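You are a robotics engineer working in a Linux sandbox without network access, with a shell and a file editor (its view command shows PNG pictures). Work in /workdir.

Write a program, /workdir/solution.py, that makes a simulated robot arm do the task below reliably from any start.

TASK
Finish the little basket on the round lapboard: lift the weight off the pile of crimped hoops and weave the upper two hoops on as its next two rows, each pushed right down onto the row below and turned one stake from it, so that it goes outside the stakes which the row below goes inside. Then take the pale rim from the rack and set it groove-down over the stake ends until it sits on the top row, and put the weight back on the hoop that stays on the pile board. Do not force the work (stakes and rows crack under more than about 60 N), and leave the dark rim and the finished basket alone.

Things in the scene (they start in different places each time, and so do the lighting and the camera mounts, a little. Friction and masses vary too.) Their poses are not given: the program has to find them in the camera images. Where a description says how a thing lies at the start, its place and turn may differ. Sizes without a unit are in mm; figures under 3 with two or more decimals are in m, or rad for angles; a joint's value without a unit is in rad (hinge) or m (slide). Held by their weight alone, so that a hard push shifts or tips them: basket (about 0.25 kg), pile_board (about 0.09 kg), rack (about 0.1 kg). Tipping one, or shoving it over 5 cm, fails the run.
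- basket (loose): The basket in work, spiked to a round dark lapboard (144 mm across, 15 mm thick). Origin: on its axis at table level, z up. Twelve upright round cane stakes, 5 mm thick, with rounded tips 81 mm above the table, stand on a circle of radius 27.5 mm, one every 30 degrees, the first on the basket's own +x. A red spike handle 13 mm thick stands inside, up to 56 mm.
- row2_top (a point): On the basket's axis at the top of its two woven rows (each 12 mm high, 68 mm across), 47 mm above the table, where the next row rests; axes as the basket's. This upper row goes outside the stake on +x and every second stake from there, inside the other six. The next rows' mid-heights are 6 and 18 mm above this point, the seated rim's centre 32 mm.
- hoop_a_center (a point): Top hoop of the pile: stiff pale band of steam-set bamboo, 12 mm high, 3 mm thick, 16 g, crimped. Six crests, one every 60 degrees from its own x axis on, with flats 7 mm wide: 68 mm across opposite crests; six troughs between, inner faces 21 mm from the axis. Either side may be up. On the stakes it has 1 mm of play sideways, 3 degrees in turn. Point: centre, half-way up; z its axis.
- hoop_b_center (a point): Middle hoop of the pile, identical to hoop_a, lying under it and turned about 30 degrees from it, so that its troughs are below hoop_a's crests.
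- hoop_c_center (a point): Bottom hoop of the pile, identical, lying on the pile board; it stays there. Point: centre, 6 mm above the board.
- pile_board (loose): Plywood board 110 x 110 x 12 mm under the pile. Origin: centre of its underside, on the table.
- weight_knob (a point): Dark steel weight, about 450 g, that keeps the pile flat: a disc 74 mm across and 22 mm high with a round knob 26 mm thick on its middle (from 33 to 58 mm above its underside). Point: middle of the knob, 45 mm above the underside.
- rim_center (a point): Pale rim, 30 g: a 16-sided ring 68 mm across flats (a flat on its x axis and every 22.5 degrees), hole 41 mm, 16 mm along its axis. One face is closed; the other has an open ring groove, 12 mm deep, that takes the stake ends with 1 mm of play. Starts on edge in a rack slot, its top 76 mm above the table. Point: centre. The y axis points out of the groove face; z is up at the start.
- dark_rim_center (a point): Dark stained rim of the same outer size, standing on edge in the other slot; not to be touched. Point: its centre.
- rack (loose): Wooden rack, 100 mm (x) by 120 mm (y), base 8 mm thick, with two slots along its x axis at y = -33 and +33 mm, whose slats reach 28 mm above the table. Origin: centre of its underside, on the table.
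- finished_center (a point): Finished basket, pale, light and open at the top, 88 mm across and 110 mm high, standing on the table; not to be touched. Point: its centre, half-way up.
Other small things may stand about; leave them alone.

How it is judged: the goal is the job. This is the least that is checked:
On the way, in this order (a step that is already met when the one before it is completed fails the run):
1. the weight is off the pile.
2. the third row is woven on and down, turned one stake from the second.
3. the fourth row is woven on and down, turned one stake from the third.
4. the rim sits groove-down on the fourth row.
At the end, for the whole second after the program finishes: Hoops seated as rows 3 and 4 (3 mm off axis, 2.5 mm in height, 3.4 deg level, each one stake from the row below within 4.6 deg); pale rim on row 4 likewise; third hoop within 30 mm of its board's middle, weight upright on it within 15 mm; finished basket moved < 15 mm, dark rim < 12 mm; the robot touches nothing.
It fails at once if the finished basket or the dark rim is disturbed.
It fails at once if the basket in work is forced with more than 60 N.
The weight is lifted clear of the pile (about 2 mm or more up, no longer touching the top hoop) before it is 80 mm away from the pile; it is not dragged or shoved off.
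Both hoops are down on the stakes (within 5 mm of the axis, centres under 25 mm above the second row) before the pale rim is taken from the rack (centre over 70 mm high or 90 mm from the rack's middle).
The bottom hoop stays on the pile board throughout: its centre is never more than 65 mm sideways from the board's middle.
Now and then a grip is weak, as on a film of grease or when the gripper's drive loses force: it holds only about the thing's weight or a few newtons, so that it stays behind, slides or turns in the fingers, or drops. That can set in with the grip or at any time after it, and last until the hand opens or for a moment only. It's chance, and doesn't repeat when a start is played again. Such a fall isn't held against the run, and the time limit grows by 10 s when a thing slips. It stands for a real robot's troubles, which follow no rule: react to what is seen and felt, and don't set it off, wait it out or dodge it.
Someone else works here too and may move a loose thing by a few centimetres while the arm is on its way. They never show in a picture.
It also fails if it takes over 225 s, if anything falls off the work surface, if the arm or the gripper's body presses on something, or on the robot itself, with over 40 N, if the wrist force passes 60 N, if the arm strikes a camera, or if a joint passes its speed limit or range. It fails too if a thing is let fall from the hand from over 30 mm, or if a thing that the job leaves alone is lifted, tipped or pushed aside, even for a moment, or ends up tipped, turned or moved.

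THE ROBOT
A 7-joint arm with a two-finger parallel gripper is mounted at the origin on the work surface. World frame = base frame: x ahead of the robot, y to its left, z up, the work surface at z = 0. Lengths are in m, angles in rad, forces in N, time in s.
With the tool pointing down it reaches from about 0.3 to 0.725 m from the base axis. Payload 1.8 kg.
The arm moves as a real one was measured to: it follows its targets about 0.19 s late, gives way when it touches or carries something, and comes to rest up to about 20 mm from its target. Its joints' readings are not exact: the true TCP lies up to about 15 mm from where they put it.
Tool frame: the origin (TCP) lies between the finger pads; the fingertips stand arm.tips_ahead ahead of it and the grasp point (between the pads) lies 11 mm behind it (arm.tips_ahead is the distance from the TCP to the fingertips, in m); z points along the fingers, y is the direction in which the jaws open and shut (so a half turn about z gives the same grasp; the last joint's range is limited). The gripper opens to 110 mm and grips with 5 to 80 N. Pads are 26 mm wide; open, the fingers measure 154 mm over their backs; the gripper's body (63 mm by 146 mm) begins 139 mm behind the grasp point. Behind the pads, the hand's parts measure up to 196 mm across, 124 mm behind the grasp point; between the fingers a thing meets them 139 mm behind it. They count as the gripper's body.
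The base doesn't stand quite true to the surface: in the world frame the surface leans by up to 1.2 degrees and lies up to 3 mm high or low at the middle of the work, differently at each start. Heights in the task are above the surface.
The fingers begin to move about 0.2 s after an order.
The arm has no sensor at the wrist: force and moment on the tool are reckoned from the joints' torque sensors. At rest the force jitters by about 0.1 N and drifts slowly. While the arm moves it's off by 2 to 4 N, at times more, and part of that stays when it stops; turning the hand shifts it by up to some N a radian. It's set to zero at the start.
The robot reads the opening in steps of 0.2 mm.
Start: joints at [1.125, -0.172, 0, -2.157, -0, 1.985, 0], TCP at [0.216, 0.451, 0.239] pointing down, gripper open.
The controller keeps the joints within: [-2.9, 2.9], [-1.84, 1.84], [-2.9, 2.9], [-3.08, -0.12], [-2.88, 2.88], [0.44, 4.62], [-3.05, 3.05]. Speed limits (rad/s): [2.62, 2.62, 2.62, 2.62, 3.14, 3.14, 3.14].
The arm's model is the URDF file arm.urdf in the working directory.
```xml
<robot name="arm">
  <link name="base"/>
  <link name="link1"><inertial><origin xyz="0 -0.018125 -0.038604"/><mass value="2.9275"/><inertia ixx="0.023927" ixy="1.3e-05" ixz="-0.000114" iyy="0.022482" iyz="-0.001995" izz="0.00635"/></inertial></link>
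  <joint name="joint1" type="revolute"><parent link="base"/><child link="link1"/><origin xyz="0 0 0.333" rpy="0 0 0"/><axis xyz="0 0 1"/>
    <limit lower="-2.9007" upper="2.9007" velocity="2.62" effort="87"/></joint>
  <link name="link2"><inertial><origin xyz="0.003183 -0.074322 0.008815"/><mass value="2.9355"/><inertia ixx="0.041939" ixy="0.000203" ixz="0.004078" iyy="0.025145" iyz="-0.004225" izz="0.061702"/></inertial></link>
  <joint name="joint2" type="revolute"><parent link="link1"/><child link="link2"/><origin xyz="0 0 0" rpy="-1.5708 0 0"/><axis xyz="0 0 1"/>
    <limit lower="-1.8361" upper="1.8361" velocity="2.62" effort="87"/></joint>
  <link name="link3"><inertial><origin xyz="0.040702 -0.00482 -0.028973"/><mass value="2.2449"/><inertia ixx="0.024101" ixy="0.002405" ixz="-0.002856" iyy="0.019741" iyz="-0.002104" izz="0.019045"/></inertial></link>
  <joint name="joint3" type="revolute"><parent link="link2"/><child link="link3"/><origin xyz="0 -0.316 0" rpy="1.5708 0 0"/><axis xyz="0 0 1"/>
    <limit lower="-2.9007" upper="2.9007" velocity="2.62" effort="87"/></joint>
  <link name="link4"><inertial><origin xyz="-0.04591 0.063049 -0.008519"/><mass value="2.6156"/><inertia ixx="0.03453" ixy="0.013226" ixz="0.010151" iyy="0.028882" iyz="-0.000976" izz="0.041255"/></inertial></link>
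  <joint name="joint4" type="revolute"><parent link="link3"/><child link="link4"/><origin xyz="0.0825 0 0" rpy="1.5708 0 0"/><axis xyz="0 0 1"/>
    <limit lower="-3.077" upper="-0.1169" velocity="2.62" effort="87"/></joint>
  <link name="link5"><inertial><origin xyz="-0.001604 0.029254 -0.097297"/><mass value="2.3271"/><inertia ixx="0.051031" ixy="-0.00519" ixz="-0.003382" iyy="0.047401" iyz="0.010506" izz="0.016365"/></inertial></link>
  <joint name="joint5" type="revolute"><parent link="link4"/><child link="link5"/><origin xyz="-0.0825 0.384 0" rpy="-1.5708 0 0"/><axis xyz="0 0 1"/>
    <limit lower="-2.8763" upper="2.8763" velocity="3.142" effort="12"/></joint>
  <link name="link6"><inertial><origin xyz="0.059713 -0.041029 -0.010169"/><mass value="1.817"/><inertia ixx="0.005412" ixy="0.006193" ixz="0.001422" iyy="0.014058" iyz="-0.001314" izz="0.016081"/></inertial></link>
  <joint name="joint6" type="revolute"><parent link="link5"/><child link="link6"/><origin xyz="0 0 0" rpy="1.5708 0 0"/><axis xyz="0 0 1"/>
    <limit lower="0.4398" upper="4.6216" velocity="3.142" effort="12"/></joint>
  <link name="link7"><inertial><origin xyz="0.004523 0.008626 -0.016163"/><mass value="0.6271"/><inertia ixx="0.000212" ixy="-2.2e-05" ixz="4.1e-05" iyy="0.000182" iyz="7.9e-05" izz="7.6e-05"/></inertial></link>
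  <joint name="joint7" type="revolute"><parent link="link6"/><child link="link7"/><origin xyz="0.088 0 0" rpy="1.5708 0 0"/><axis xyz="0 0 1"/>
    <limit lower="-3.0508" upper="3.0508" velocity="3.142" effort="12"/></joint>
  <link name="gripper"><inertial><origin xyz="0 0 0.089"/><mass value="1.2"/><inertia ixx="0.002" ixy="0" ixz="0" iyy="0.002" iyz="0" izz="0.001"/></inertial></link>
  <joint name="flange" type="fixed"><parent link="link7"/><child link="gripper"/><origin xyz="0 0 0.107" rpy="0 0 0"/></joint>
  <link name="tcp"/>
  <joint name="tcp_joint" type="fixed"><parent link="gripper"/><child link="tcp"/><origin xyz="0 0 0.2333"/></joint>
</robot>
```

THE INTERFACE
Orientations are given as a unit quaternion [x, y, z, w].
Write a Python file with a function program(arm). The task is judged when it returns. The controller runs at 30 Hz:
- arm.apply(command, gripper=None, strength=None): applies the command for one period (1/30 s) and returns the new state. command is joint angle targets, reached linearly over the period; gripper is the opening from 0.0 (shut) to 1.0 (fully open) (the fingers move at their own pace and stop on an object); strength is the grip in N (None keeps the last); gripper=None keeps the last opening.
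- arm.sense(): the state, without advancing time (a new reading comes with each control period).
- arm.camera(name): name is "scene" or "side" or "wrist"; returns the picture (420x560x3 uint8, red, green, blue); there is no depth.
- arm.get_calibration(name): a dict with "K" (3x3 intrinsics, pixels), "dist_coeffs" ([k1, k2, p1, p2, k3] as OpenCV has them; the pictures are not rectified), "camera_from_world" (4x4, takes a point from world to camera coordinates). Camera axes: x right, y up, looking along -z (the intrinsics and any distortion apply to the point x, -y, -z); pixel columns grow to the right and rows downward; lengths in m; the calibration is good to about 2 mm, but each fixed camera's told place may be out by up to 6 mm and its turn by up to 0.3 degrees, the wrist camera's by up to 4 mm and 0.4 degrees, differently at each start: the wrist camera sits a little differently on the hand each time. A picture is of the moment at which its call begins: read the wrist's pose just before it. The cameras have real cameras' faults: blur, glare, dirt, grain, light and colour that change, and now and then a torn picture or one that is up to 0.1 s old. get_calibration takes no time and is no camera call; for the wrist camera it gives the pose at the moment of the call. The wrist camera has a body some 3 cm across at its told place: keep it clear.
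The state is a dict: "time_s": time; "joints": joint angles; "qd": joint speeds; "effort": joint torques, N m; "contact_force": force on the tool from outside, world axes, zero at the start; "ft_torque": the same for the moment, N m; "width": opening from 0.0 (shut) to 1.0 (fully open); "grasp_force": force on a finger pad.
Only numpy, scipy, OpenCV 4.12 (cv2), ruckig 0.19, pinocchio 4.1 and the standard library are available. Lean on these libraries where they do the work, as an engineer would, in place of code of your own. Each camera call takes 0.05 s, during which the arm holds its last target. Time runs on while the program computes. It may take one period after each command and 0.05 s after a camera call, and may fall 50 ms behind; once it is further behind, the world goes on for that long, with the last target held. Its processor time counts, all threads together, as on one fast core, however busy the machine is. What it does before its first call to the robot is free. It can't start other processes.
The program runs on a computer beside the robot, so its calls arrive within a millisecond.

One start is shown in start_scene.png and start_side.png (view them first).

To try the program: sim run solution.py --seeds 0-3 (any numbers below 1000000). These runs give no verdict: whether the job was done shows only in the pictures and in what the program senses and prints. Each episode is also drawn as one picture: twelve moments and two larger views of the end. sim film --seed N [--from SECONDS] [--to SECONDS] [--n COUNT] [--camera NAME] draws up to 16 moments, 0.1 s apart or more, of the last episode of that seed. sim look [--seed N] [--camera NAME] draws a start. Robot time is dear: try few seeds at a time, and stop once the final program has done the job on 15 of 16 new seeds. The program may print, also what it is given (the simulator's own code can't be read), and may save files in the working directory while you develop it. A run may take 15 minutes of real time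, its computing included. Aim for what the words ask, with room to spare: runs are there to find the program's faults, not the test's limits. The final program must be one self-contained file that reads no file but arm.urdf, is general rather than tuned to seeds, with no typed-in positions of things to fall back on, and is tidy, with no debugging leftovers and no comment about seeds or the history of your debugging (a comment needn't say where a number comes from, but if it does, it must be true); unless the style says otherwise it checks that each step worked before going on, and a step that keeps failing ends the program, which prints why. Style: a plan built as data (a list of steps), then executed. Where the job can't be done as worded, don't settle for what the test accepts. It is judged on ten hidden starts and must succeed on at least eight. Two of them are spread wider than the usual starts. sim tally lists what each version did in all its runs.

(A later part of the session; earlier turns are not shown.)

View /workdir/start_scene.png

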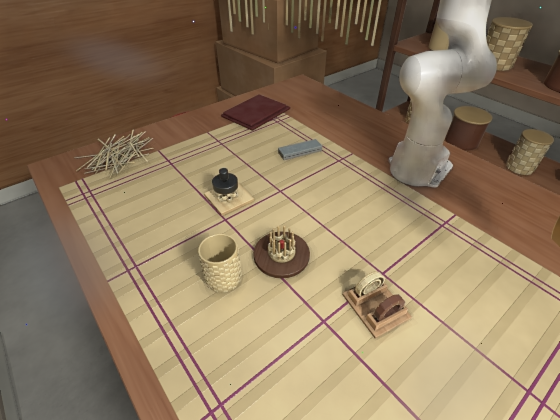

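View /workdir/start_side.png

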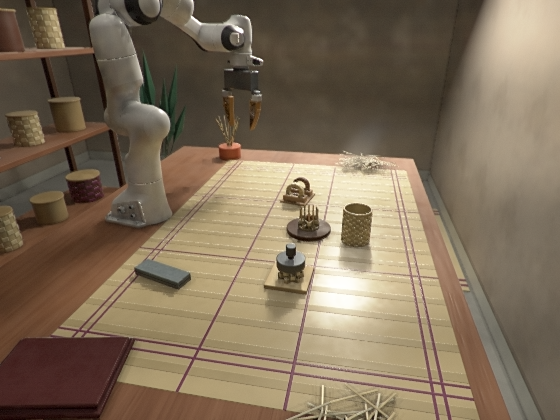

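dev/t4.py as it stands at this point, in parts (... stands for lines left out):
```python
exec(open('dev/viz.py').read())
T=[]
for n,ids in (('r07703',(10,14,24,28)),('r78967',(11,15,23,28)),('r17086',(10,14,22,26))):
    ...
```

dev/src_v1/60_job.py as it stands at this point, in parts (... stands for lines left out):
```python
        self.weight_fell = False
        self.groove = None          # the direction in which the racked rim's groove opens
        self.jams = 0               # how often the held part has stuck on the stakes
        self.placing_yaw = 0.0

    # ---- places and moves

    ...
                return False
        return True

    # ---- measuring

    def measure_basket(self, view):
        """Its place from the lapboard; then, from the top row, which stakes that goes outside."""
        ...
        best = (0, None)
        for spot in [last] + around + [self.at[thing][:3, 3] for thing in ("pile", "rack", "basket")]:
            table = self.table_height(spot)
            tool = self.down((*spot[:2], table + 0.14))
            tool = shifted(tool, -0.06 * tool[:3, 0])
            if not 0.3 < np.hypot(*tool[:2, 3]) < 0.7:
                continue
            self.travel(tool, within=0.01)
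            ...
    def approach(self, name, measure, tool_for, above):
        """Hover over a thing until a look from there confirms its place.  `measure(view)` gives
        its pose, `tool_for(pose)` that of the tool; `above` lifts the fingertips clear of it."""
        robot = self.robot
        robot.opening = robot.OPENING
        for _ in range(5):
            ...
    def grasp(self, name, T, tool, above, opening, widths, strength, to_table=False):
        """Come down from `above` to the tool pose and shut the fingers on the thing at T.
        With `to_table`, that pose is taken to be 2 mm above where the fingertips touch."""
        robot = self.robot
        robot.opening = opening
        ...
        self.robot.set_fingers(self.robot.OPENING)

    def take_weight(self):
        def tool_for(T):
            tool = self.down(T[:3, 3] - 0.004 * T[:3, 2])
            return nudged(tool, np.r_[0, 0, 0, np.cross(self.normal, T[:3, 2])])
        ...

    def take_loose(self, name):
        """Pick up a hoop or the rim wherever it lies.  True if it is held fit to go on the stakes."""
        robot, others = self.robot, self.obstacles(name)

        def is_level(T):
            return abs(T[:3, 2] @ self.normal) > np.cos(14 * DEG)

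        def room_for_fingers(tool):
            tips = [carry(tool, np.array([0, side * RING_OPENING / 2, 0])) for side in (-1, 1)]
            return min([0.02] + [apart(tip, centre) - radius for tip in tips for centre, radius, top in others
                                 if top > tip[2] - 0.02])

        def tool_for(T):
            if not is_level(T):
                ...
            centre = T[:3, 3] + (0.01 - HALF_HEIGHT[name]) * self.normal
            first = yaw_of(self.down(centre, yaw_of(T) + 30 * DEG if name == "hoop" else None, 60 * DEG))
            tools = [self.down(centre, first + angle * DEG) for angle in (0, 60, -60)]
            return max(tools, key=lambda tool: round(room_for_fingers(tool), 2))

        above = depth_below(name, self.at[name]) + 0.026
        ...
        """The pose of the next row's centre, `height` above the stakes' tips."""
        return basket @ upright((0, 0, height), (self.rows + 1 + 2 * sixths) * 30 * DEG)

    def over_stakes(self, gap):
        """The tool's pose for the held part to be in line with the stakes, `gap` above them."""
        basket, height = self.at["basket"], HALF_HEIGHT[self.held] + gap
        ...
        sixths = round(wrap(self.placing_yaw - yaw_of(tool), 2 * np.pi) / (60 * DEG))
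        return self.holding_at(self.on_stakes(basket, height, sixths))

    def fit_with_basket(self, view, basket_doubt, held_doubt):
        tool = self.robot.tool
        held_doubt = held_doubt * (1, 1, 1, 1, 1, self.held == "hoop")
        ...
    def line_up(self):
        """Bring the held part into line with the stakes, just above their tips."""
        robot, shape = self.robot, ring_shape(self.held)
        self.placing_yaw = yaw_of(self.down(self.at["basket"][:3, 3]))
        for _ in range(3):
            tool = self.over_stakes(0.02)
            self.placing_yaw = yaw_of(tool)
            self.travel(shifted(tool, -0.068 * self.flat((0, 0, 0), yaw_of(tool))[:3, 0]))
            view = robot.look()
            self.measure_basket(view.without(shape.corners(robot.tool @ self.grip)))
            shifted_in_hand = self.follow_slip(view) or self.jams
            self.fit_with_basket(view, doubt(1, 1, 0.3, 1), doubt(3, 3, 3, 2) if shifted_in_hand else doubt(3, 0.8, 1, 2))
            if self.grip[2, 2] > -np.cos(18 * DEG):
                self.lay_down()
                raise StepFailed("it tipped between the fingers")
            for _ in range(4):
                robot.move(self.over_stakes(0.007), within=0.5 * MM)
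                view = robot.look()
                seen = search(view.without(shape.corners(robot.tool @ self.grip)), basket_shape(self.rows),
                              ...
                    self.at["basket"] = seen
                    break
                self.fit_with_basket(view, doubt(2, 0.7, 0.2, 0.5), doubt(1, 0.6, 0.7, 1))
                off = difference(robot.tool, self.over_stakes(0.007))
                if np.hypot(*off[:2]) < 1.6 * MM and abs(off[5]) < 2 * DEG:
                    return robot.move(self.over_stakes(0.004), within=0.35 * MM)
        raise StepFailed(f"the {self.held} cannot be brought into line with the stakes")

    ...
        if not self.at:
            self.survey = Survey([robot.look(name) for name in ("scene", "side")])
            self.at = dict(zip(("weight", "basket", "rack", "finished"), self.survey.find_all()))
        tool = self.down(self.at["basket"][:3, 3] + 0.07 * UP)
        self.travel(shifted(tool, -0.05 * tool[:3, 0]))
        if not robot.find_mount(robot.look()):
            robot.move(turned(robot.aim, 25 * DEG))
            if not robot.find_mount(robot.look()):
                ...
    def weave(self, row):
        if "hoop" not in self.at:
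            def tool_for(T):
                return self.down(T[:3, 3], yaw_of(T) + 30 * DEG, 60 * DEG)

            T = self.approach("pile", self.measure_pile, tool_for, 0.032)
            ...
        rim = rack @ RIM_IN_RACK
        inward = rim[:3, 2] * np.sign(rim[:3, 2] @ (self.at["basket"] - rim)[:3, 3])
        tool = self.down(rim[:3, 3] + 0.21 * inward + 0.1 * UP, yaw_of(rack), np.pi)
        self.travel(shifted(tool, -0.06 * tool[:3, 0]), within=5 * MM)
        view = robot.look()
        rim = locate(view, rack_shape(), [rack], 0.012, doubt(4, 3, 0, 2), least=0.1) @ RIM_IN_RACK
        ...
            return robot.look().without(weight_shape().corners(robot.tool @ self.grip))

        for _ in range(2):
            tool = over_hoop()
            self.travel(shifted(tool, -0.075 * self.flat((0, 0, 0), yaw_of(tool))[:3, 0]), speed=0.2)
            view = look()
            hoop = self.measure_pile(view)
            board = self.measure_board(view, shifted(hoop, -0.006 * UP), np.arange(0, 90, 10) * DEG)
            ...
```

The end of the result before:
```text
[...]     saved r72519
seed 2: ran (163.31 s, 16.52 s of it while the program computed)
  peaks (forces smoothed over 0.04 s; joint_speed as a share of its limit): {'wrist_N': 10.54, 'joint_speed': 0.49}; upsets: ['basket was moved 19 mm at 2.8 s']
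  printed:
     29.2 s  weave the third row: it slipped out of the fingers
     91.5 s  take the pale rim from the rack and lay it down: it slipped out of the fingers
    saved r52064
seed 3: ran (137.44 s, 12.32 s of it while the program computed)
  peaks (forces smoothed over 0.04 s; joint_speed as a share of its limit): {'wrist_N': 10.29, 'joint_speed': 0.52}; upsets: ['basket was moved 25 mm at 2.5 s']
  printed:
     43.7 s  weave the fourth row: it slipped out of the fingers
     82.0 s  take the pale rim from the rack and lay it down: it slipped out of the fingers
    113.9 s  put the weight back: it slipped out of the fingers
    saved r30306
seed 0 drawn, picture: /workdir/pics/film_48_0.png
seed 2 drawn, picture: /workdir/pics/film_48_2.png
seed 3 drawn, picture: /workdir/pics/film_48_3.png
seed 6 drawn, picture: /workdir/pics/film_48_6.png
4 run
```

```bash
cd /workdir; for r in r72519 r52064 r30306 r17086; do echo $r; grep -h "final\|seated\|end \|slot\|: " dev/data/$r.txt | cut -c1-110; done; python - <<'E'
exec(open('dev/viz.py').read())
T=[]
for n in 'r72519 r52064 r30306 r17086 r78967 r07703 r49568'.split():
    R,V=load(n);T.append(crop(V[-1],3,(40,210,200,360)))
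cv2.imwrite('m.png',grid(T,4))
E
```

View /workdir/m.png

```text
r72519
 14.4 s  lift the weight off the pile: it slipped out of the fingers
 37.4 s  weave the third row: it slipped out of the fingers
   end [  1.61   0.25 -26.1   -0.3   -0.04  30.04] high 1.9 57.8
   seated 14 [0.26 0.4  0.44]
   end [  1.26   0.42 -14.9   -0.3   -0.03   0.05] high 1.1 78.5
   seated 19 [0.23 0.58 0.31]
 93.0 s  take the pale rim from the rack and lay it down: it slipped out of the fingers
   slot 0.46 0.88
109.5 s  take the pale rim from the rack and lay it down: it slipped out of the fingers
   slot 0.57 0.5
   end [  0.76   0.1   -1.76  -0.15  -0.02 -30.  ] high 0.2 132.4
   seated 31 [0.16 0.61 0.18]
   final [ 4.18 -3.25 -1.07] [-0.98 -1.14  0.  ] [-5.58  2.69]
r52064
 29.2 s  weave the third row: it slipped out of the fingers
   end [ -0.16   0.26 -33.5    0.1    0.05  29.73] high -5.5 52.8
   seated 14 [0.27 0.51 0.64]
   end [  0.27   0.62 -16.36  -0.06  -0.08  60.22] high -0.4 71.8
   seated 18 [0.23 0.44 0.3 ]
 91.5 s  take the pale rim from the rack and lay it down: it slipped out of the fingers
   slot 0.47 0.38
   end [ 1.59  0.88 -0.25 -0.31 -0.24 29.95] high 1.8 139.4
   seated 31 [0.16 0.56 0.18]
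   final [ 0.11 -3.57  1.01] [-2.1  -0.31  0.  ] [ 2.25 -0.71]
r30306
   end [  0.28   1.82 -28.23  -0.07  -0.17  90.  ] high -0.2 33.1
   seated 10 [0.24 0.42 0.4 ]
 43.7 s  weave the fourth row: it slipped out of the fingers
   end [  0.4    0.17 -16.78  -0.19  -0.11  59.97] high -0.8 62.5
   seated 16 [0.29 0.46 0.35]
 82.0 s  take the pale rim from the rack and lay it down: it slipped out of the fingers
   slot 0.47 0.15
   end [ 0.54  1.01 -5.76 -0.18 -0.09 30.04] high -3.8 103.9
   seated 25 [0.13 0.59 0.17]
113.9 s  put the weight back: it slipped out of the fingers
   final [ 6.32 -3.72 -1.01] [ 1.03 -0.55  0.  ] [ 0.98 -1.29]
r17086
   end [  1.13   0.09 -28.52  -0.23  -0.01 -29.94] high -0.5 34.3
   seated 10 [0.28 0.54 0.55]
   end [  1.19  -0.38 -15.75  -0.26   0.12   0.  ] high 0.2 53.3
   seated 14 [0.25 0.59 0.38]
 70.8 s  take the pale rim from the rack and lay it down: it slipped out of the fingers
   slot 0.62 0.42
   end [  0.12  -0.1   -2.32   0.02  -0.02 -29.98] high -0.3 128.3
   seated 27 [0.1  0.52 0.2 ]
   final [ 1.78 -1.35  0.93] [ 2.47 -0.87  0.  ] [4.2  5.51]
```

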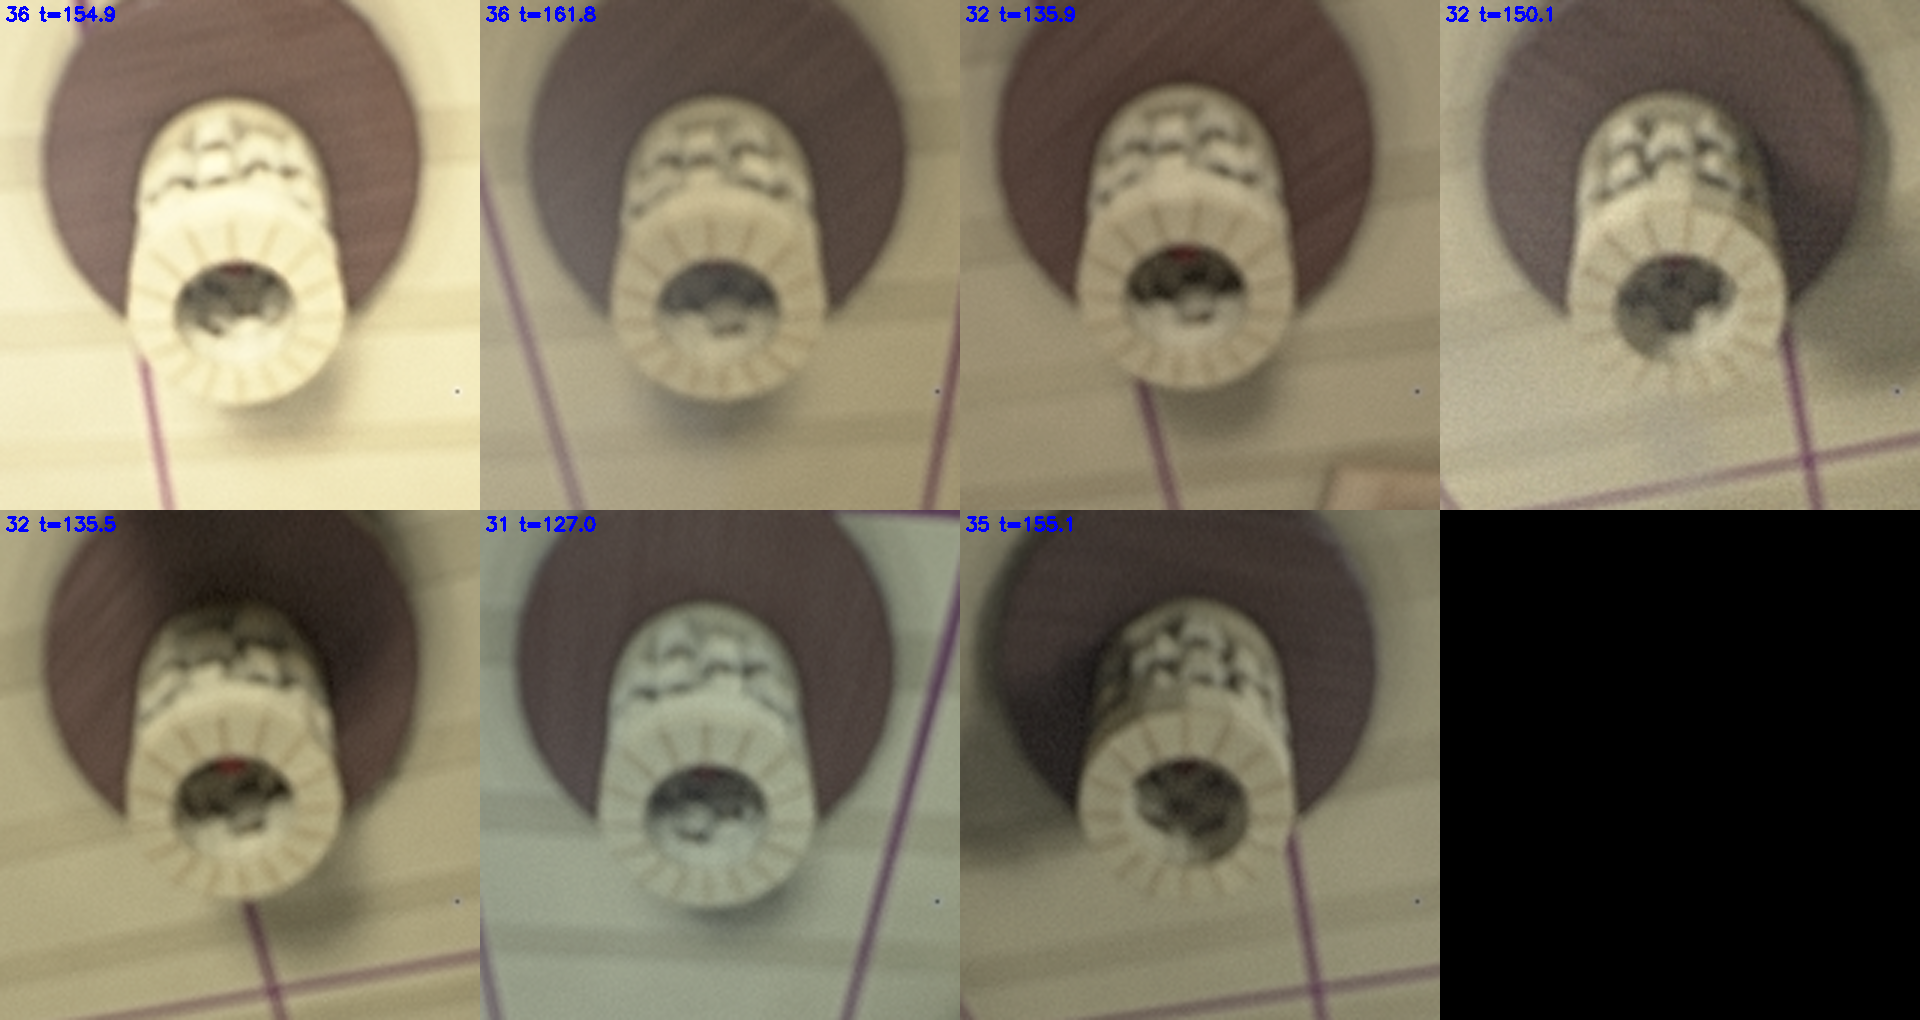

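```bash
cd /workdir; echo '{}' > dev/inject.txt; python - <<'E'
p='src/60_job.py';s=open(p).read()
def rep(a,b,n=1):
    global s
    assert s.count(a)==n,(a,s.count(a));s=s.replace(a,b)
def between(a,b,new):
    global s
    i=s.index(a);j=s.index(b,i);s=s[:i]+new+s[j:]
rep('''    # ---- measuring
''','''    def finger_room(self, tool, name):
        """The gap, in whole centimetres up to 2, between the open fingers and all but the named thing."""
        tips = [carry(tool, np.array([0, y, 0])) for y in (-0.055, 0, 0.055)]
        return round(min([0.02] + [apart(tip, centre) - radius for tip in tips
                                   for centre, radius, top in self.obstacles(name) if top > tip[2] - 0.02]) * 100)

    def stepped_back(self, tool, distance):
        """The tool moved level and away from its camera, which then sees past the held thing."""
        return shifted(tool, -distance * self.flat((0, 0, 0), yaw_of(tool))[:3, 0])

    # ---- measuring
''')
between('        def room_for_fingers','        def tool_for','')
rep('robot, others = self.robot, self.obstacles(name)','robot = self.robot')
rep('round(room_for_fingers(tool), 2))','self.finger_room(tool, name))')
between('    def over_stakes','    def fit_with_basket','''    def over_stakes(self, gap, yaw):
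        """The tool's pose, near this yaw, for the held part to be in line with the stakes, `gap` above them."""
        basket, height = self.at["basket"], HALF_HEIGHT[self.held] + gap
        tool = self.holding_at(self.on_stakes(basket, height))
        sixths = round(wrap(yaw - yaw_of(tool), 2 * np.pi) / (60 * DEG))
        return self.holding_at(self.on_stakes(basket, height, sixths))

''')
rep('''        self.placing_yaw = yaw_of(self.down(self.at["basket"][:3, 3]))
        for _ in range(3):
            tool = self.over_stakes(0.02)
            self.placing_yaw = yaw_of(tool)
            self.travel(shifted(tool, -0.068 * self.flat((0, 0, 0), yaw_of(tool))[:3, 0]))
''','''        for _ in range(3):
            easy = yaw_of(self.down(self.at["basket"][:3, 3]))
            tool = max((self.over_stakes(0.02, easy + angle * DEG) for angle in (0, 60, -60)),
                       key=lambda T: min(self.finger_room(U, "basket") for U in (T, self.stepped_back(T, 0.068))))
            yaw = yaw_of(tool)
            self.travel(self.stepped_back(tool, 0.068))
''')
rep('self.over_stakes(0.007)','self.over_stakes(0.007, yaw)',2)
rep('self.over_stakes(0.004)','self.over_stakes(0.004, yaw)')
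rep('        self.placing_yaw = 0.0\n','')
rep('''            tool = over_hoop()
            self.travel(shifted(tool, -0.075 * self.flat((0, 0, 0), yaw_of(tool))[:3, 0]), speed=0.2)
''','''            self.travel(self.stepped_back(over_hoop(), 0.075), speed=0.2)
''')
rep('''            tool = self.down((*spot[:2], table + 0.14))
            tool = shifted(tool, -0.06 * tool[:3, 0])
''','''            tool = self.stepped_back(self.down((*spot[:2], table + 0.14)), 0.06)
''')
rep('''        tool = self.down(self.at["basket"][:3, 3] + 0.07 * UP)
        self.travel(shifted(tool, -0.05 * tool[:3, 0]))
''','''        self.travel(self.stepped_back(self.down(self.at["basket"][:3, 3] + 0.07 * UP), 0.05))
''')
rep('self.travel(shifted(tool, -0.06 * tool[:3, 0]), within=5 * MM)','self.travel(self.stepped_back(tool, 0.06), within=5 * MM)')
rep('return self.down(T[:3, 3], yaw_of(T) + 30 * DEG, 60 * DEG)','return self.down(T[:3, 3] + 1.5 * MM * UP, yaw_of(T) + 30 * DEG, 60 * DEG)')
open(p,'w').write(s)
E
cat src/*.py | grep -v '#DEV' > solution.py; awk 'length>120{print FILENAME":"FNR": "length}' solution.py; python -m pyflakes solution.py 2>&1 | head; sed -n '/^# -* the job/,$p' solution.py | head -c 29000
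```

```text
solution.py:1249: 123
solution.py:1273: 130
solution.py:1520: 122
# --------------------------------------------------------------------------- the job

FLIP = np.diag([1.0, -1.0, -1.0])
TURNED_OVER = pose(rotation=np.diag([-1.0, 1.0, -1.0]))
RIM_IN_RACK = pose((0, 0.033, 0), turn((1, 0, 0), np.pi / 2))
HOOP_TURNS = np.arange(-30, 30, 6) * DEG
RING_OPENING = 0.094
HALF_HEIGHT = {"hoop": 0.006, "rim": 0.008}

# How far each thing reaches sideways from its origin, and up from it.
EXTENTS = {"basket": (0.075, 0.006), "pile": (0.08, 0.006), "rack": (0.08, 0.034), "finished": (0.06, 0.07),
           "weight": (0.04, 0.013), "rim": (0.04, 0.02), "hoop": (0.04, 0.02)}


def part_shape(name):
    return {"hoop": hoop_shape(), "rim": rim_shape(False), "weight": weight_shape()}[name]


def depth_below(name, T):
    """How far the lowest point of a hoop, the rim or the weight is below its origin."""
    return T[2, 3] - part_shape(name).corners(T)[:, 2].min()


def tipped(T, angle, towards):
    """T tipped about its origin, so that its z axis leans towards a heading."""
    return nudged(T, np.r_[0, 0, 0, angle * heading(towards + np.pi / 2)])


def axis_heading(T):
    return np.arctan2(T[1, 2], T[0, 2])


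def distance_to_run(point, a, b):
    run = b[:2] - a[:2]
    share = np.clip((point[:2] - a[:2]) @ run / (run @ run + 1e-9), 0, 1)
    return apart(point, a[:2] + share * run)


def shows_groove(view, rim):
    """Whether the face of the rim that is towards the camera has the groove."""
    side = np.sign((view.camera[:3, 3] - rim[:3, 3]) @ rim[:3, 2])
    top = np.arctan2(rim[2, 1], rim[2, 0])
    spread = 180 if abs(rim[2, 2]) > 0.7 else 105
    radii, angles = np.meshgrid(np.arange(19.5, 36), top + np.arange(-spread, spread, 7.5) * DEG)
    points = np.dstack([radii * np.cos(angles), radii * np.sin(angles), np.full_like(radii, 8 * side)]) * MM
    light = np.log(view.sample(carry(rim, points)).mean(2) + 10).mean(0)
    groove = light[7:10].mean()
    contrast = min(light[1:5].max(), light[12:16].max()) - groove
    inner_lip = light[2:5].max() - max(light[0], groove)
    return contrast > 0.1 and inner_lip > 0.02


class Job:
    def __init__(self, arm, kinematics):
        self.robot = Robot(arm, kinematics)
        self.survey = None
        self.at = {}                # the last known pose of each thing; "pile" is its top hoop
        self.level = np.eye(3)      # the lean of the table
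        self.held = None            # the name of the thing in the hand
        self.grip = None            # its pose in the tool frame
        self.rows, self.piled, self.racked = 2, 3, True
        self.weight_fell = False
        self.groove = None          # the direction in which the racked rim's groove opens
        self.jams = 0               # how often the held part has stuck on the stakes

    # ---- places and moves

    @property
    def normal(self):
        return self.level[:, 2]

    def flat(self, position, yaw=0.0):
        return pose(position, self.level @ turn(UP, yaw))

    def down(self, position, yaw=None, period=None, lean=0.0):
        """The tool square to the table, or leant to point towards `yaw`.  Of the turns that
        differ by `period` it has the one that is easiest on the wrist."""
        easy = np.arctan2(position[1], position[0]) / 2
        yaw = easy if yaw is None else easy + wrap(yaw - easy, period) if period else yaw
        return pose(position, self.level @ turn(UP, yaw) @ turn((0, 1, 0), -lean) @ FLIP)

    def table_height(self, spot):
        """Where the arm will find the table, judged from the things measured nearby."""
        heights = {"basket": STAKE_TIPS, "rack": RACKED_RIM, "pile": 0.006 + 0.012 * self.piled}
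        known = [(self.at[name][:3, 3], height) for name, height in heights.items() if name in self.at]
        return np.average([point[2] - height for point, height in known],
                          weights=[(apart(spot, point) + 0.02) ** -2 for point, _ in known])

    def obstacles(self, but=None):
        """(centre, radius, top) of everything that is not in the hand."""
        return [(T[:3, 3], EXTENTS[name][0], T[2, 3] + EXTENTS[name][1])
                for name, T in self.at.items() if name not in (self.held, but)]

    def rise(self, height, speed=0.3):
        self.robot.move(shifted(self.robot.aim, height * self.normal), speed=speed, within=0.01)

    def travel(self, goal, **how):
        self.robot.move(*self.route(goal), **how)

    def route(self, goal):
        """Up, across and down to the goal, no higher than the things on the way need."""
        start = self.robot.aim
        hang = 0.01
        if self.held:
            hang = max(hang, start[2, 3] + 0.004 - part_shape(self.held).corners(start @ self.grip)[:, 2].min())
        width = 0.055 if self.held == "weight" else 0.08
        height = max([top + hang + 0.018 for centre, radius, top in self.obstacles()
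                      if distance_to_run(centre, start[:3, 3], goal[:3, 3]) < radius + width]
                     + [self.table_height(goal[:3, 3]) + hang + 0.045])
        corners = [shifted(T, (height - T[2, 3]) * UP) for T in (start, goal) if T[2, 3] < height - 3 * MM]
        return corners + [goal]

    def free_spots(self, near, clearance):
        """Bare places within easy reach; first those that are near and not behind anything."""
        x, y, bare = (grid[::4, ::4] for grid in (self.survey.x, self.survey.y, self.survey.bare))
        free = (bare > clearance - 0.015) & (np.abs(np.hypot(x, y) - 0.5) < 0.14) & (x > 0.28) & (np.abs(y) < 0.42)
        for centre, radius, _ in self.obstacles():
            free &= np.hypot(x - centre[0], y - centre[1]) > radius + clearance
        here = self.robot.aim[:3, 3]
        others = [(centre, radius) for centre, radius, _ in self.obstacles() if apart(centre, here) > 0.02]

        def cost(spot):
            return apart(spot, near) + sum(max(0, min(radius + 0.04, apart(centre, here))
                                               - distance_to_run(centre, here, spot)) for centre, radius in others) * 4

        return [np.r_[spot, self.table_height(spot)] for spot in sorted(np.c_[x[free], y[free]], key=cost)]

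    def room_for(self, tool, name):
        """Whether a leaning hand, its camera and the wrist stay clear of all but the named thing."""
        for back, aside, half_width, half_depth in ((0.04, 0, 0.06, 0.015), (0.08, 0, 0.075, 0.015),
                                                    (0.14, 0, 0.1, 0.03), (0.21, 0, 0.08, 0.03),
                                                    (0.21, 0.08, 0.03, 0.025), (0.28, 0, 0.06, 0.06),
                                                    (0.35, 0, 0.08, 0.08)):
            point = carry(tool, np.array([aside, 0, -back]))
            underside = point[2] - half_depth
            room = self.survey.room_at(point)
            if np.hypot(*point[:2]) < 0.27 or point[0] < 0.1 or abs(point[1]) > 0.54:
                return False
            clutter = room < half_width and all(apart(point, c) > r + half_width + 0.04 for c, r, _ in self.obstacles())
            if clutter and underside < self.table_height(point) + 0.06:
                return False
            if any(apart(point, centre) < radius + half_width + 0.01 and underside < top + 0.025
                   for centre, radius, top in self.obstacles(name)):
                return False
        return True

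    def finger_room(self, tool, name):
        """The gap, in whole centimetres up to 2, between the open fingers and all but the named thing."""
        tips = [carry(tool, np.array([0, y, 0])) for y in (-0.055, 0, 0.055)]
        return round(min([0.02] + [apart(tip, centre) - radius for tip in tips
                                   for centre, radius, top in self.obstacles(name) if top > tip[2] - 0.02]) * 100)

    def stepped_back(self, tool, distance):
        """The tool moved level and away from its camera, which then sees past the held thing."""
        return shifted(tool, -distance * self.flat((0, 0, 0), yaw_of(tool))[:3, 0])

    # ---- measuring

    def measure_basket(self, view):
        """Its place from the lapboard; then, from the top row, which stakes that goes outside."""
        shape, known = basket_shape(self.rows), self.at["basket"]
        T = search(view, shape, [known], 0.075)[0][1]
        match, T = search(view, shape, [T], 0.01)[0]
        if match < 0.3:
            raise StepFailed("the basket is not where it was")
        T = Matcher(view, [Body(shape, T, doubt(8, 6, 0.5, 0))], 6, 2.0).refine([T], 3).poses[0]
        core = Matcher(view, [Body(shape, T)], focus=[self.core(T)])
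        tries = [turned(T, angle) for angle in np.arange(-30, 30, 5) * DEG]
        misfits = [core.misfit([U]) for U in tries]
        T = fit(view, [Body(shape, tries[np.argmin(misfits)], doubt(8, 6, 1, 5))]).poses[0]
        odds = core.misfit([turned(T, 30 * DEG)]) - core.misfit([T])
        if odds < 0.03 and abs(wrap(yaw_of(T) - yaw_of(known), 60 * DEG)) > 25 * DEG or odds < -0.03:
            T = turned(T, 30 * DEG)
        self.at["basket"] = T
        return T

    @staticmethod
    def core(basket):
        """The rows and stakes, as a part of the picture to attend to."""
        return Body(hoop_shape(3), basket @ upright((0, 0, -0.006)))

    def measure_pile(self, view):
        tries = [turned(self.at["pile"], angle) for angle in HOOP_TURNS]
        self.at["pile"] = locate(view, hoop_shape(self.piled), tries, 0.075, doubt(8, 4, 0, 5), "board")
        return self.at["pile"]

    def measure_board(self, view, known=None):
        guess = shifted(self.at["pile"], (0.006 - 0.012 * self.piled) * UP) if known is None else known
        view = view.without(hoop_shape(3).corners(guess @ upright((0, 0, 0.024))))
        tries = [turned(guess, angle * DEG) for angle in range(0, 90 if known is None else 1, 10)]
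        return locate(view, board_shape(), tries, 0.06, doubt(8, 0, 0, 5), least=0.1)

    def measure_weight(self, view, reach=0.06):
        shape, guess = weight_shape(), self.at["weight"]
        if not self.weight_fell:
            return locate(view, shape, [guess], 0.075, doubt(8, 8, 0, 0), least=0.3)
        table = self.flat((*guess[:2, 3], self.table_height(guess[:3, 3])))

        def resting(T, height=0.0):
            return shifted(T, (height + depth_below("weight", T)) * UP)

        T = search(view, shape, [resting(table, height) for height in (0, 0.012, 0.024, 0.048)], reach)[0][1]
        propped = not self.on_bare_table("weight", T)
        fits = [fit(view, [Body(shape, T, doubt(8, 10, 8 * propped, 0))])]
        if fits[0].misfit > 0.2 or tilt_of(guess) > 45 * DEG:
            for angle in (90, 124):     # on the edge of its disc; on that edge and the knob
                tries = [resting(tipped(table, angle * DEG, way * DEG)) for way in range(0, 360, 15)]
                finds = [search(view, shape, [U], 0.008)[0][1] for _, U in search(view, shape, tries, reach)[:8]]
                finds.sort(key=lambda U: Matcher(view, [Body(shape, U)], blur=1.5).misfit([U]))
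                fits += [fit(view, [Body(shape, U, doubt(8, 3, 3, 12))]) for U in finds[:2]]
        best = min(fits, key=lambda found: found.misfit + 0.05 * (found is not fits[0]))
        if best.misfit > 0.45:
            raise StepFailed("the weight is nowhere to be seen")
        return best.poses[0]

    def measure_rack(self, view, turns=np.arange(-24, 25, 8) * DEG, rises=(0,)):
        tries = [turned(shifted(self.at["rack"], rise * UP), angle) for rise in rises for angle in turns]
        T = locate(view, rack_shape(), tries, 0.07, doubt(8, 8, 0, 5), least=0.15)
        crowns = np.array([[(x, y, 0.031) for x in np.linspace(-0.012, 0.012, 7)] for y in (0.033, -0.033)])
        pale, dark = view.sample(carry(T, crowns)).mean(1)
        self.at["rack"] = T if pale[1] ** 2 / pale[0] > dark[1] ** 2 / dark[0] else turned(T, np.pi)
        return self.at["rack"]

    def without_scenery(self, view):
        """The view with the known things painted out."""
        shapes = {"basket": basket_shape(self.rows), "pile": hoop_shape(self.piled),
                  "rack": rack_shape(self.racked), "weight": weight_shape()}
        bodies = []
        for name, shape in shapes.items():
            if view.shows(self.at[name][:3, 3], border=0):
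                with suppress(StepFailed):
                    if name == "pile":
                        bodies.append(Body(board_shape(), self.measure_board(view)))
                    T = search(view, shape, [self.at[name]], 0.008, ground="board" if name == "pile" else "mat")[0][1]
                    T = Matcher(view, [Body(shape, T, doubt(2, 1, 0, 1))]).refine([T], 3).poses[0]
                    bodies.append(Body(shape, T))
        return painted_out(view, bodies)

    def is_top_of_pile(self, T):
        pile = self.at["pile"]
        return (apart(T[:3, 3], pile[:3, 3]) < 0.008 and tilt_of(T) < 20 * DEG
                and abs(wrap(yaw_of(T) - yaw_of(pile), 60 * DEG)) < 10 * DEG)

    def on_bare_table(self, name, T):
        return all(apart(T[:3, 3], centre) > radius + 0.025 for centre, radius, _ in self.obstacles(name))

    def best_ring(self, view, name, tries, reach):
        """The likeliest place of a loose hoop or rim, as (score, pose), from lists of poses to try."""
        shape = hoop_shape() if name == "hoop" else rim_shape()
        if name == "rim":
            tries = tries + [[T @ TURNED_OVER for T in poses] for poses in tries]
        finds = sorted((find for poses in tries for find in search(view, shape, poses, reach)), key=lambda f: -f[0])
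        rivals = []
        for match, T in finds:
            if len(rivals) < 4 and match > finds[0][0] - 0.1 and all(
                    apart(T[:3, 3], U[:3, 3]) > 0.012 or T[:3, 2] @ U[:3, 2] < 0.95 for U in rivals):
                rivals.append(T)
        scored = [(0, None)]
        for T in rivals:
            with suppress(StepFailed):
                T = self.settle(view, name, shape, T)
                if self.is_top_of_pile(T) or not 0.28 < np.hypot(*T[:2, 3]) < 0.75 or T[0, 3] < 0.17:
                    continue
                matcher, match = Matcher(view, [Body(shape, T)], 12), search(view, shape, [T], 0.002)[0][0]
                faint = max(1.5 - matcher.strength([T]), 0)
                scored.append((match + 1 - matcher.misfit([T]) - 0.35 * faint, T))
        return max(scored, key=lambda item: item[0])

    def settle(self, view, name, shape, T):
        """Fit a loose hoop or rim, given that it rests on the table unless something is near."""
        def at_height(T, height):
            return pose(view.on_level(view.project(T[:3, 3]), height), T[:3, :3])

        def on_table(T):
            return self.table_height(T[:3, 3]) + depth_below(name, T)

        sigma = doubt(5, 8, 8, 6 if name == "hoop" or abs(T[2, 2]) < 0.94 else 0)
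        if self.on_bare_table(name, T):
            sigma[2] *= 0.3
            if abs(T[2, 2]) > 0.7:
                T = nudged(T, np.r_[0, 0, 0, np.cross(T[:3, 2] * np.sign(T[2, 2]), self.normal)])
                sigma[2:5] = 0
            T = at_height(T, on_table(T))
        T = fit(view, [Body(shape, search(view, shape, [T], 0.006)[0][1], sigma)]).poses[0]
        return at_height(T, max(T[2, 3], on_table(T)))

    def find_ring(self, name):
        """Look for a hoop or the rim that was laid down or has fallen, first where it was last."""
        last = self.at[name][:3, 3]
        turns = HOOP_TURNS[::2] if name == "hoop" else [0]
        around = [last + 0.13 * heading(angle) for angle in np.arange(6) * 60 * DEG]
        best = (0, None)
        for spot in [last] + around + [self.at[thing][:3, 3] for thing in ("pile", "rack", "basket")]:
            table = self.table_height(spot)
            tool = self.stepped_back(self.down((*spot[:2], table + 0.14)), 0.06)
            if abs(spot[1]) > 0.55 or not self.robot.has_reach(self.route(tool)):
                continue
            self.travel(tool, within=0.01)
            view = self.without_scenery(self.robot.look())
            tops = [top - table for centre, radius, top in self.obstacles(name) if apart(centre, spot) < radius + 0.12]
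            heights = table + HALF_HEIGHT[name] + np.arange(0, min(max(tops, default=0), STAKE_TIPS) + 0.01, 0.02)
            level = [[self.flat((*spot[:2], z), angle) for angle in turns] for z in heights]
            best = max(best, self.best_ring(view, name, level, 0.11), key=lambda item: item[0])
            if best[0] < 1.0 or not self.on_bare_table(name, best[1]):
                aslant = [[tipped(T, tilt * DEG, way * DEG) for T in poses[::2] for way in range(0, 360, 30)]
                          for poses in level[1::2] for tilt in (25, 50)]
                on_edge = [tipped(self.flat((*spot[:2], table + 0.034)), 90 * DEG, way * DEG) for way in range(0, 180, 15)]
                best = max(best, self.best_ring(view, name, aslant + [on_edge], 0.11), key=lambda item: item[0])
            if best[0] > 0.75:
                self.at[name] = best[1]
                return best[1]
        raise StepFailed(f"the {name} is nowhere to be seen")

    def measure_ring(self, view, name):
        """A closer look at a loose hoop or rim; the rim's z axis is put on its closed side."""
        tries = [turned(self.at[name], angle) for angle in (HOOP_TURNS if name == "hoop" else [0])]
        score, T = self.best_ring(self.without_scenery(view), name, [tries], 0.05)
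        if score < 0.6:
            raise StepFailed(f"the {name} is not where it was")
        if (view.camera[:3, 3] - T[:3, 3]) @ T[:3, 2] < 0:
            T = T @ TURNED_OVER
        return T @ TURNED_OVER if name == "rim" and shows_groove(view, T) else T

    def is_seated(self, view, name, benefit=0.0):
        """Whether the part looks more like seated than like lying on the stakes' tips or missing."""
        bare = basket_shape(self.rows)
        done = basket_shape(self.rows + 1) if name == "hoop" else basket_shape(4, True)
        T = search(view, done, [self.at["basket"]], 0.02)[0][1]
        sigma, core, misfits = doubt(3, 2, 0.5, 3 if name == "hoop" else 0), [self.core(T)], []
        for bodies in ([Body(done, T, sigma)], [Body(bare, T, sigma)],
                       [Body(bare, T, sigma), Body(part_shape(name), self.on_stakes(T, HALF_HEIGHT[name]), doubt(1.5, 0, 0, 0))]):
            misfits.append(Matcher(view, bodies, focus=core).misfit(fit(view, bodies).poses))
        return misfits[0] < min(*misfits[1:], 0.42) + benefit

    # ---- taking and leaving

    def approach(self, name, measure, tool_for, above):
        """Hover over a thing until a look from there confirms its place.  `measure(view)` gives
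        its pose, `tool_for(pose)` that of the tool; `above` lifts the fingertips clear of it."""
        robot = self.robot
        robot.opening = robot.OPENING
        for _ in range(5):
            hover = shifted(tool_for(self.at[name]), above * self.normal)
            (robot.move if apart(hover[:3, 3], robot.aim[:3, 3]) < 0.015 else self.travel)(hover)
            self.at[name] = measure(robot.look())
            off = difference(shifted(tool_for(self.at[name]), above * self.normal), robot.tool)
            if np.linalg.norm(off * [1, 1, 0.5, 0.02, 0.02, 0.02]) < 6 * MM:
                return self.at[name]
        raise StepFailed(f"the {name} does not stay in one place")

    def grasp(self, name, T, tool, above, opening, widths, strength, to_table=False):
        """Come down from `above` to the tool pose and shut the fingers on the thing at T.
        With `to_table`, that pose is taken to be 2 mm above where the fingertips touch."""
        robot = self.robot
        robot.opening = opening
        robot.move(shifted(tool, (above - 0.008) * self.normal), within=MM)
        way = tool[:3, 3] - robot.aim[:3, 3] - to_table * 0.022 * self.normal
        if robot.push(way, 3.5, 0.025 if to_table else 0.04):
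            short = (robot.tool[:3, 3] - tool[:3, 3]) @ self.normal
            robot.relax(2 * MM)
            if short > (0.011 if to_table else 0.007):
                self.rise(above)
                raise StepFailed(f"the fingers met something on the way down to the {name}")
            T = shifted(T, to_table * (short + 2 * MM) * self.normal)
        self.shut_on(name, T, widths, strength, above)

    def shut_on(self, name, T, widths, strength, above):
        """Shut the fingers; unless their opening is then within `widths`, back off by `above`."""
        robot, opening = self.robot, self.robot.opening
        robot.wait(0.1)
        robot.set_fingers(0, strength)
        if not widths[0] < robot.width < widths[1]:
            robot.set_fingers(opening)
            self.rise(above)
            raise StepFailed(f"the fingers did not shut on the {name}")
        self.held, robot.held_width, robot.last_held = name, robot.width, robot.tool
        self.grip = np.linalg.inv(robot.tool) @ T
        self.grip[1, 3] = 0
        self.at[name], self.jams = T, 0

    def holding_at(self, T):
        """The tool's pose for the held thing to be at T."""
        return T @ np.linalg.inv(self.grip)

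    def release(self, opening, rise):
        robot = self.robot
        self.at[self.held], self.held = robot.tool @ self.grip, None
        robot.servo.load, robot.held_width = 0.0, None
        robot.relax()
        robot.set_fingers(opening)
        self.rise(rise)

    def set_down(self, opening):
        """Lower the held thing until it rests on something, and let go."""
        if not self.robot.push(-0.07 * self.normal, 3 + 0.8 * self.robot.servo.load, 0.035):
            raise StepFailed(f"the {self.held} found nothing to rest on")
        self.release(opening, 0.05)
        self.robot.opening = self.robot.OPENING

    def after_slip(self):
        """Note where the thing was last held, and get the hand out of the way."""
        name, self.held = self.held, None
        self.at[name] = self.robot.last_held @ self.grip
        self.weight_fell |= name == "weight"
        self.robot.wait(0.4)
        self.rise(0.04)
        self.robot.set_fingers(self.robot.OPENING)

    def take_weight(self):
        """Get the weight into the hand by its knob.  If it has fallen over, it is first
        taken by its disc and stood up."""
        def is_standing(T):
            return tilt_of(T) < 45 * DEG

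        def tool_for(T):
            if not is_standing(T):
                return self.down(T[:3, 3] - 0.034 * T[:3, 2], axis_heading(T), np.pi)
            tool = self.down(T[:3, 3] - 0.004 * T[:3, 2])
            return nudged(tool, np.r_[0, 0, 0, np.cross(self.normal, T[:3, 2])])

        for _ in range(4):
            if self.held and self.grip[2, 2] < -0.9:
                self.weight_fell = False
                return
            if self.held:
                self.lay_down()
            if self.weight_fell:
                spot = self.at["weight"][:3, 3]
                self.travel(self.down((*spot[:2], self.table_height(spot) + 0.16)), within=0.01)
                self.at["weight"] = self.measure_weight(self.robot.look(), 0.15)
            above = 0.043 if is_standing(self.at["weight"]) else 0.066
            T = self.approach("weight", self.measure_weight, tool_for, above)
            self.at.setdefault("pile", shifted(T, -0.051 * self.normal))
            opening, widths = (0.07, (0.015, 0.028)) if is_standing(T) else (0.104, (0.062, 0.078))
            self.grasp("weight", T, tool_for(T), above, opening, widths, 60)
            self.robot.servo.load = 4.4
            self.rise(0.032, speed=0.12)
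        raise StepFailed("the weight will not stand up")

    def take_loose(self, name):
        """Pick up a hoop or the rim wherever it lies.  True if it is held fit to go on the stakes."""
        robot = self.robot

        def is_level(T):
            return abs(T[:3, 2] @ self.normal) > np.cos(14 * DEG)

        def tool_for(T):
            if not is_level(T):
                return self.down(T[:3, 3], axis_heading(T), np.pi)
            centre = T[:3, 3] + (0.01 - HALF_HEIGHT[name]) * self.normal
            first = yaw_of(self.down(centre, yaw_of(T) + 30 * DEG if name == "hoop" else None, 60 * DEG))
            tools = [self.down(centre, first + angle * DEG) for angle in (0, 60, -60)]
            return max(tools, key=lambda tool: self.finger_room(tool, name))

        above = depth_below(name, self.at[name]) + 0.026
        T = self.approach(name, lambda view: self.measure_ring(view, name), tool_for, above)
        tool, to_table = tool_for(T), is_level(T) and self.on_bare_table(name, T)
        leaning = self.leaning_grasp(T[:3, 3]) if T[2, 2] < 0 and to_table else None
        if leaning is not None:
            tool = leaning
            robot.move(shifted(tool, 0.04 * UP), within=0.01)
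        self.grasp(name, T, tool, above, RING_OPENING, (0.05, 0.071), 25, to_table)
        self.rise(0.03, speed=0.15)
        return is_level(T) and T[2, 2] > 0 and (name == "rim" or robot.width > 0.06)

    def leaning_grasp(self, centre):
        """A grasp on the rim lying groove-up from which it can be toppled over, or None."""
        for angle in sorted(range(-140, 141, 20), key=abs):
            tool = self.down(centre + 0.009 * UP, np.arctan2(centre[1], centre[0]) + angle * DEG, lean=-50 * DEG)
            if self.room_for(tool, "rim") and self.robot.has_reach([shifted(tool, z * UP) for z in (0.04, -0.02)]):
                return tool
        return None

    def lay_down(self):
        """Leave the held thing on a bare place, leaning the hand to turn its top side up."""
        robot, name = self.robot, self.held
        top = self.grip[:3, 2] * (-1 if name == "hoop" and self.grip[2, 2] > 0 else 1)
        needed = np.arctan2(top[0], -top[2])
        most = (64 if abs(needed) > 110 * DEG else 60) * DEG
        upside_down = abs(needed) > 165 * DEG
        lean = 0.0 if upside_down or abs(needed) < 30 * DEG else np.clip(needed, -most, most)
        for spot in self.free_spots(robot.aim[:3, 3], 0.085)[::2]:
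            radial = np.arctan2(spot[1], spot[0])
            if upside_down and self.leaning_grasp(spot + 0.015 * heading(radial) + 0.008 * UP) is None:
                continue
            yaws = radial + np.array([-120, -100, -80, -60, 60, 80, 100, 120] if lean else [0]) * DEG
            for yaw in sorted(yaws, key=lambda a: abs(wrap(a - yaw_of(robot.aim), 2 * np.pi))):
                tool = self.down(spot, yaw, lean=lean)
                tool = shifted(tool, (spot[2] - part_shape(name).corners(tool @ self.grip)[:, 2].min()) * UP)
                if lean and not self.room_for(tool, name):
                    continue
                above, low = self.down(spot + 0.09 * UP, yaw), shifted(tool, 0.024 * UP)
                if robot.has_reach(self.route(above) + [low, shifted(tool, -0.02 * UP)]):
                    robot.move(*self.route(above), low, within=4 * MM)
                    self.set_down(0.104)
                    robot.move(self.down(spot + 0.11 * UP, yaw), within=0.05)
                    return
        raise StepFailed(f"there is no room to lay the {name} down")

    def fell_into_place(self, name):
        """Whether the part looks seated from both sides of the basket."""
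        tool = self.down(self.at["basket"][:3, 3] + 0.05 * UP)
        for aside in (0, -0.07):
            self.travel(shifted(tool, aside * (tool[:3, 0] + tool[:3, 1])), within=5 * MM)
            if not self.is_seated(self.robot.look(), name):
                return False
        return True

    def fell_back(self):
        """If the lost hoop lies on the pile as it did before, count it to the pile again."""
        pile = self.at["pile"]
        if apart(self.at["hoop"][:3, 3], pile[:3, 3]) > 0.06:
            return
        self.travel(self.down(pile[:3, 3] + 0.06 * UP), within=5 * MM)
        tries = [pile @ upright((0, 0, 0.012), angle) for angle in HOOP_TURNS]
        T = locate(self.robot.look(), hoop_shape(self.piled + 1), tries, 0.03, doubt(8, 4, 0, 5), "board", least=0.1)
        if apart(T[:3, 3], pile[:3, 3]) < 0.01 and abs(wrap(yaw_of(T) - yaw_of(pile), 60 * DEG)) > 18 * DEG:
            self.piled, self.at["pile"] = self.piled + 1, T
            del self.at["hoop"]

    def fetch(self, name):
        """Get a loose hoop or rim into the hand, level and the right way up.
        False if it turns out to be seated on the basket already."""
        for _ in range(5):
            if apart(self.at[name][:3, 3], self.at["basket"][:3, 3]) < 0.04 and self.fell_into_place(name):
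                return False
            self.find_ring(name)
            if self.take_loose(name):
                return True
            self.lay_down()
        raise StepFailed(f"the {name} will not lie the right way up")

    # ---- onto the stakes

    def on_stakes(self, basket, height, sixths=0):
        """The pose of the next row's centre, `height` above the stakes' tips."""
        return basket @ upright((0, 0, height), (self.rows + 1
```

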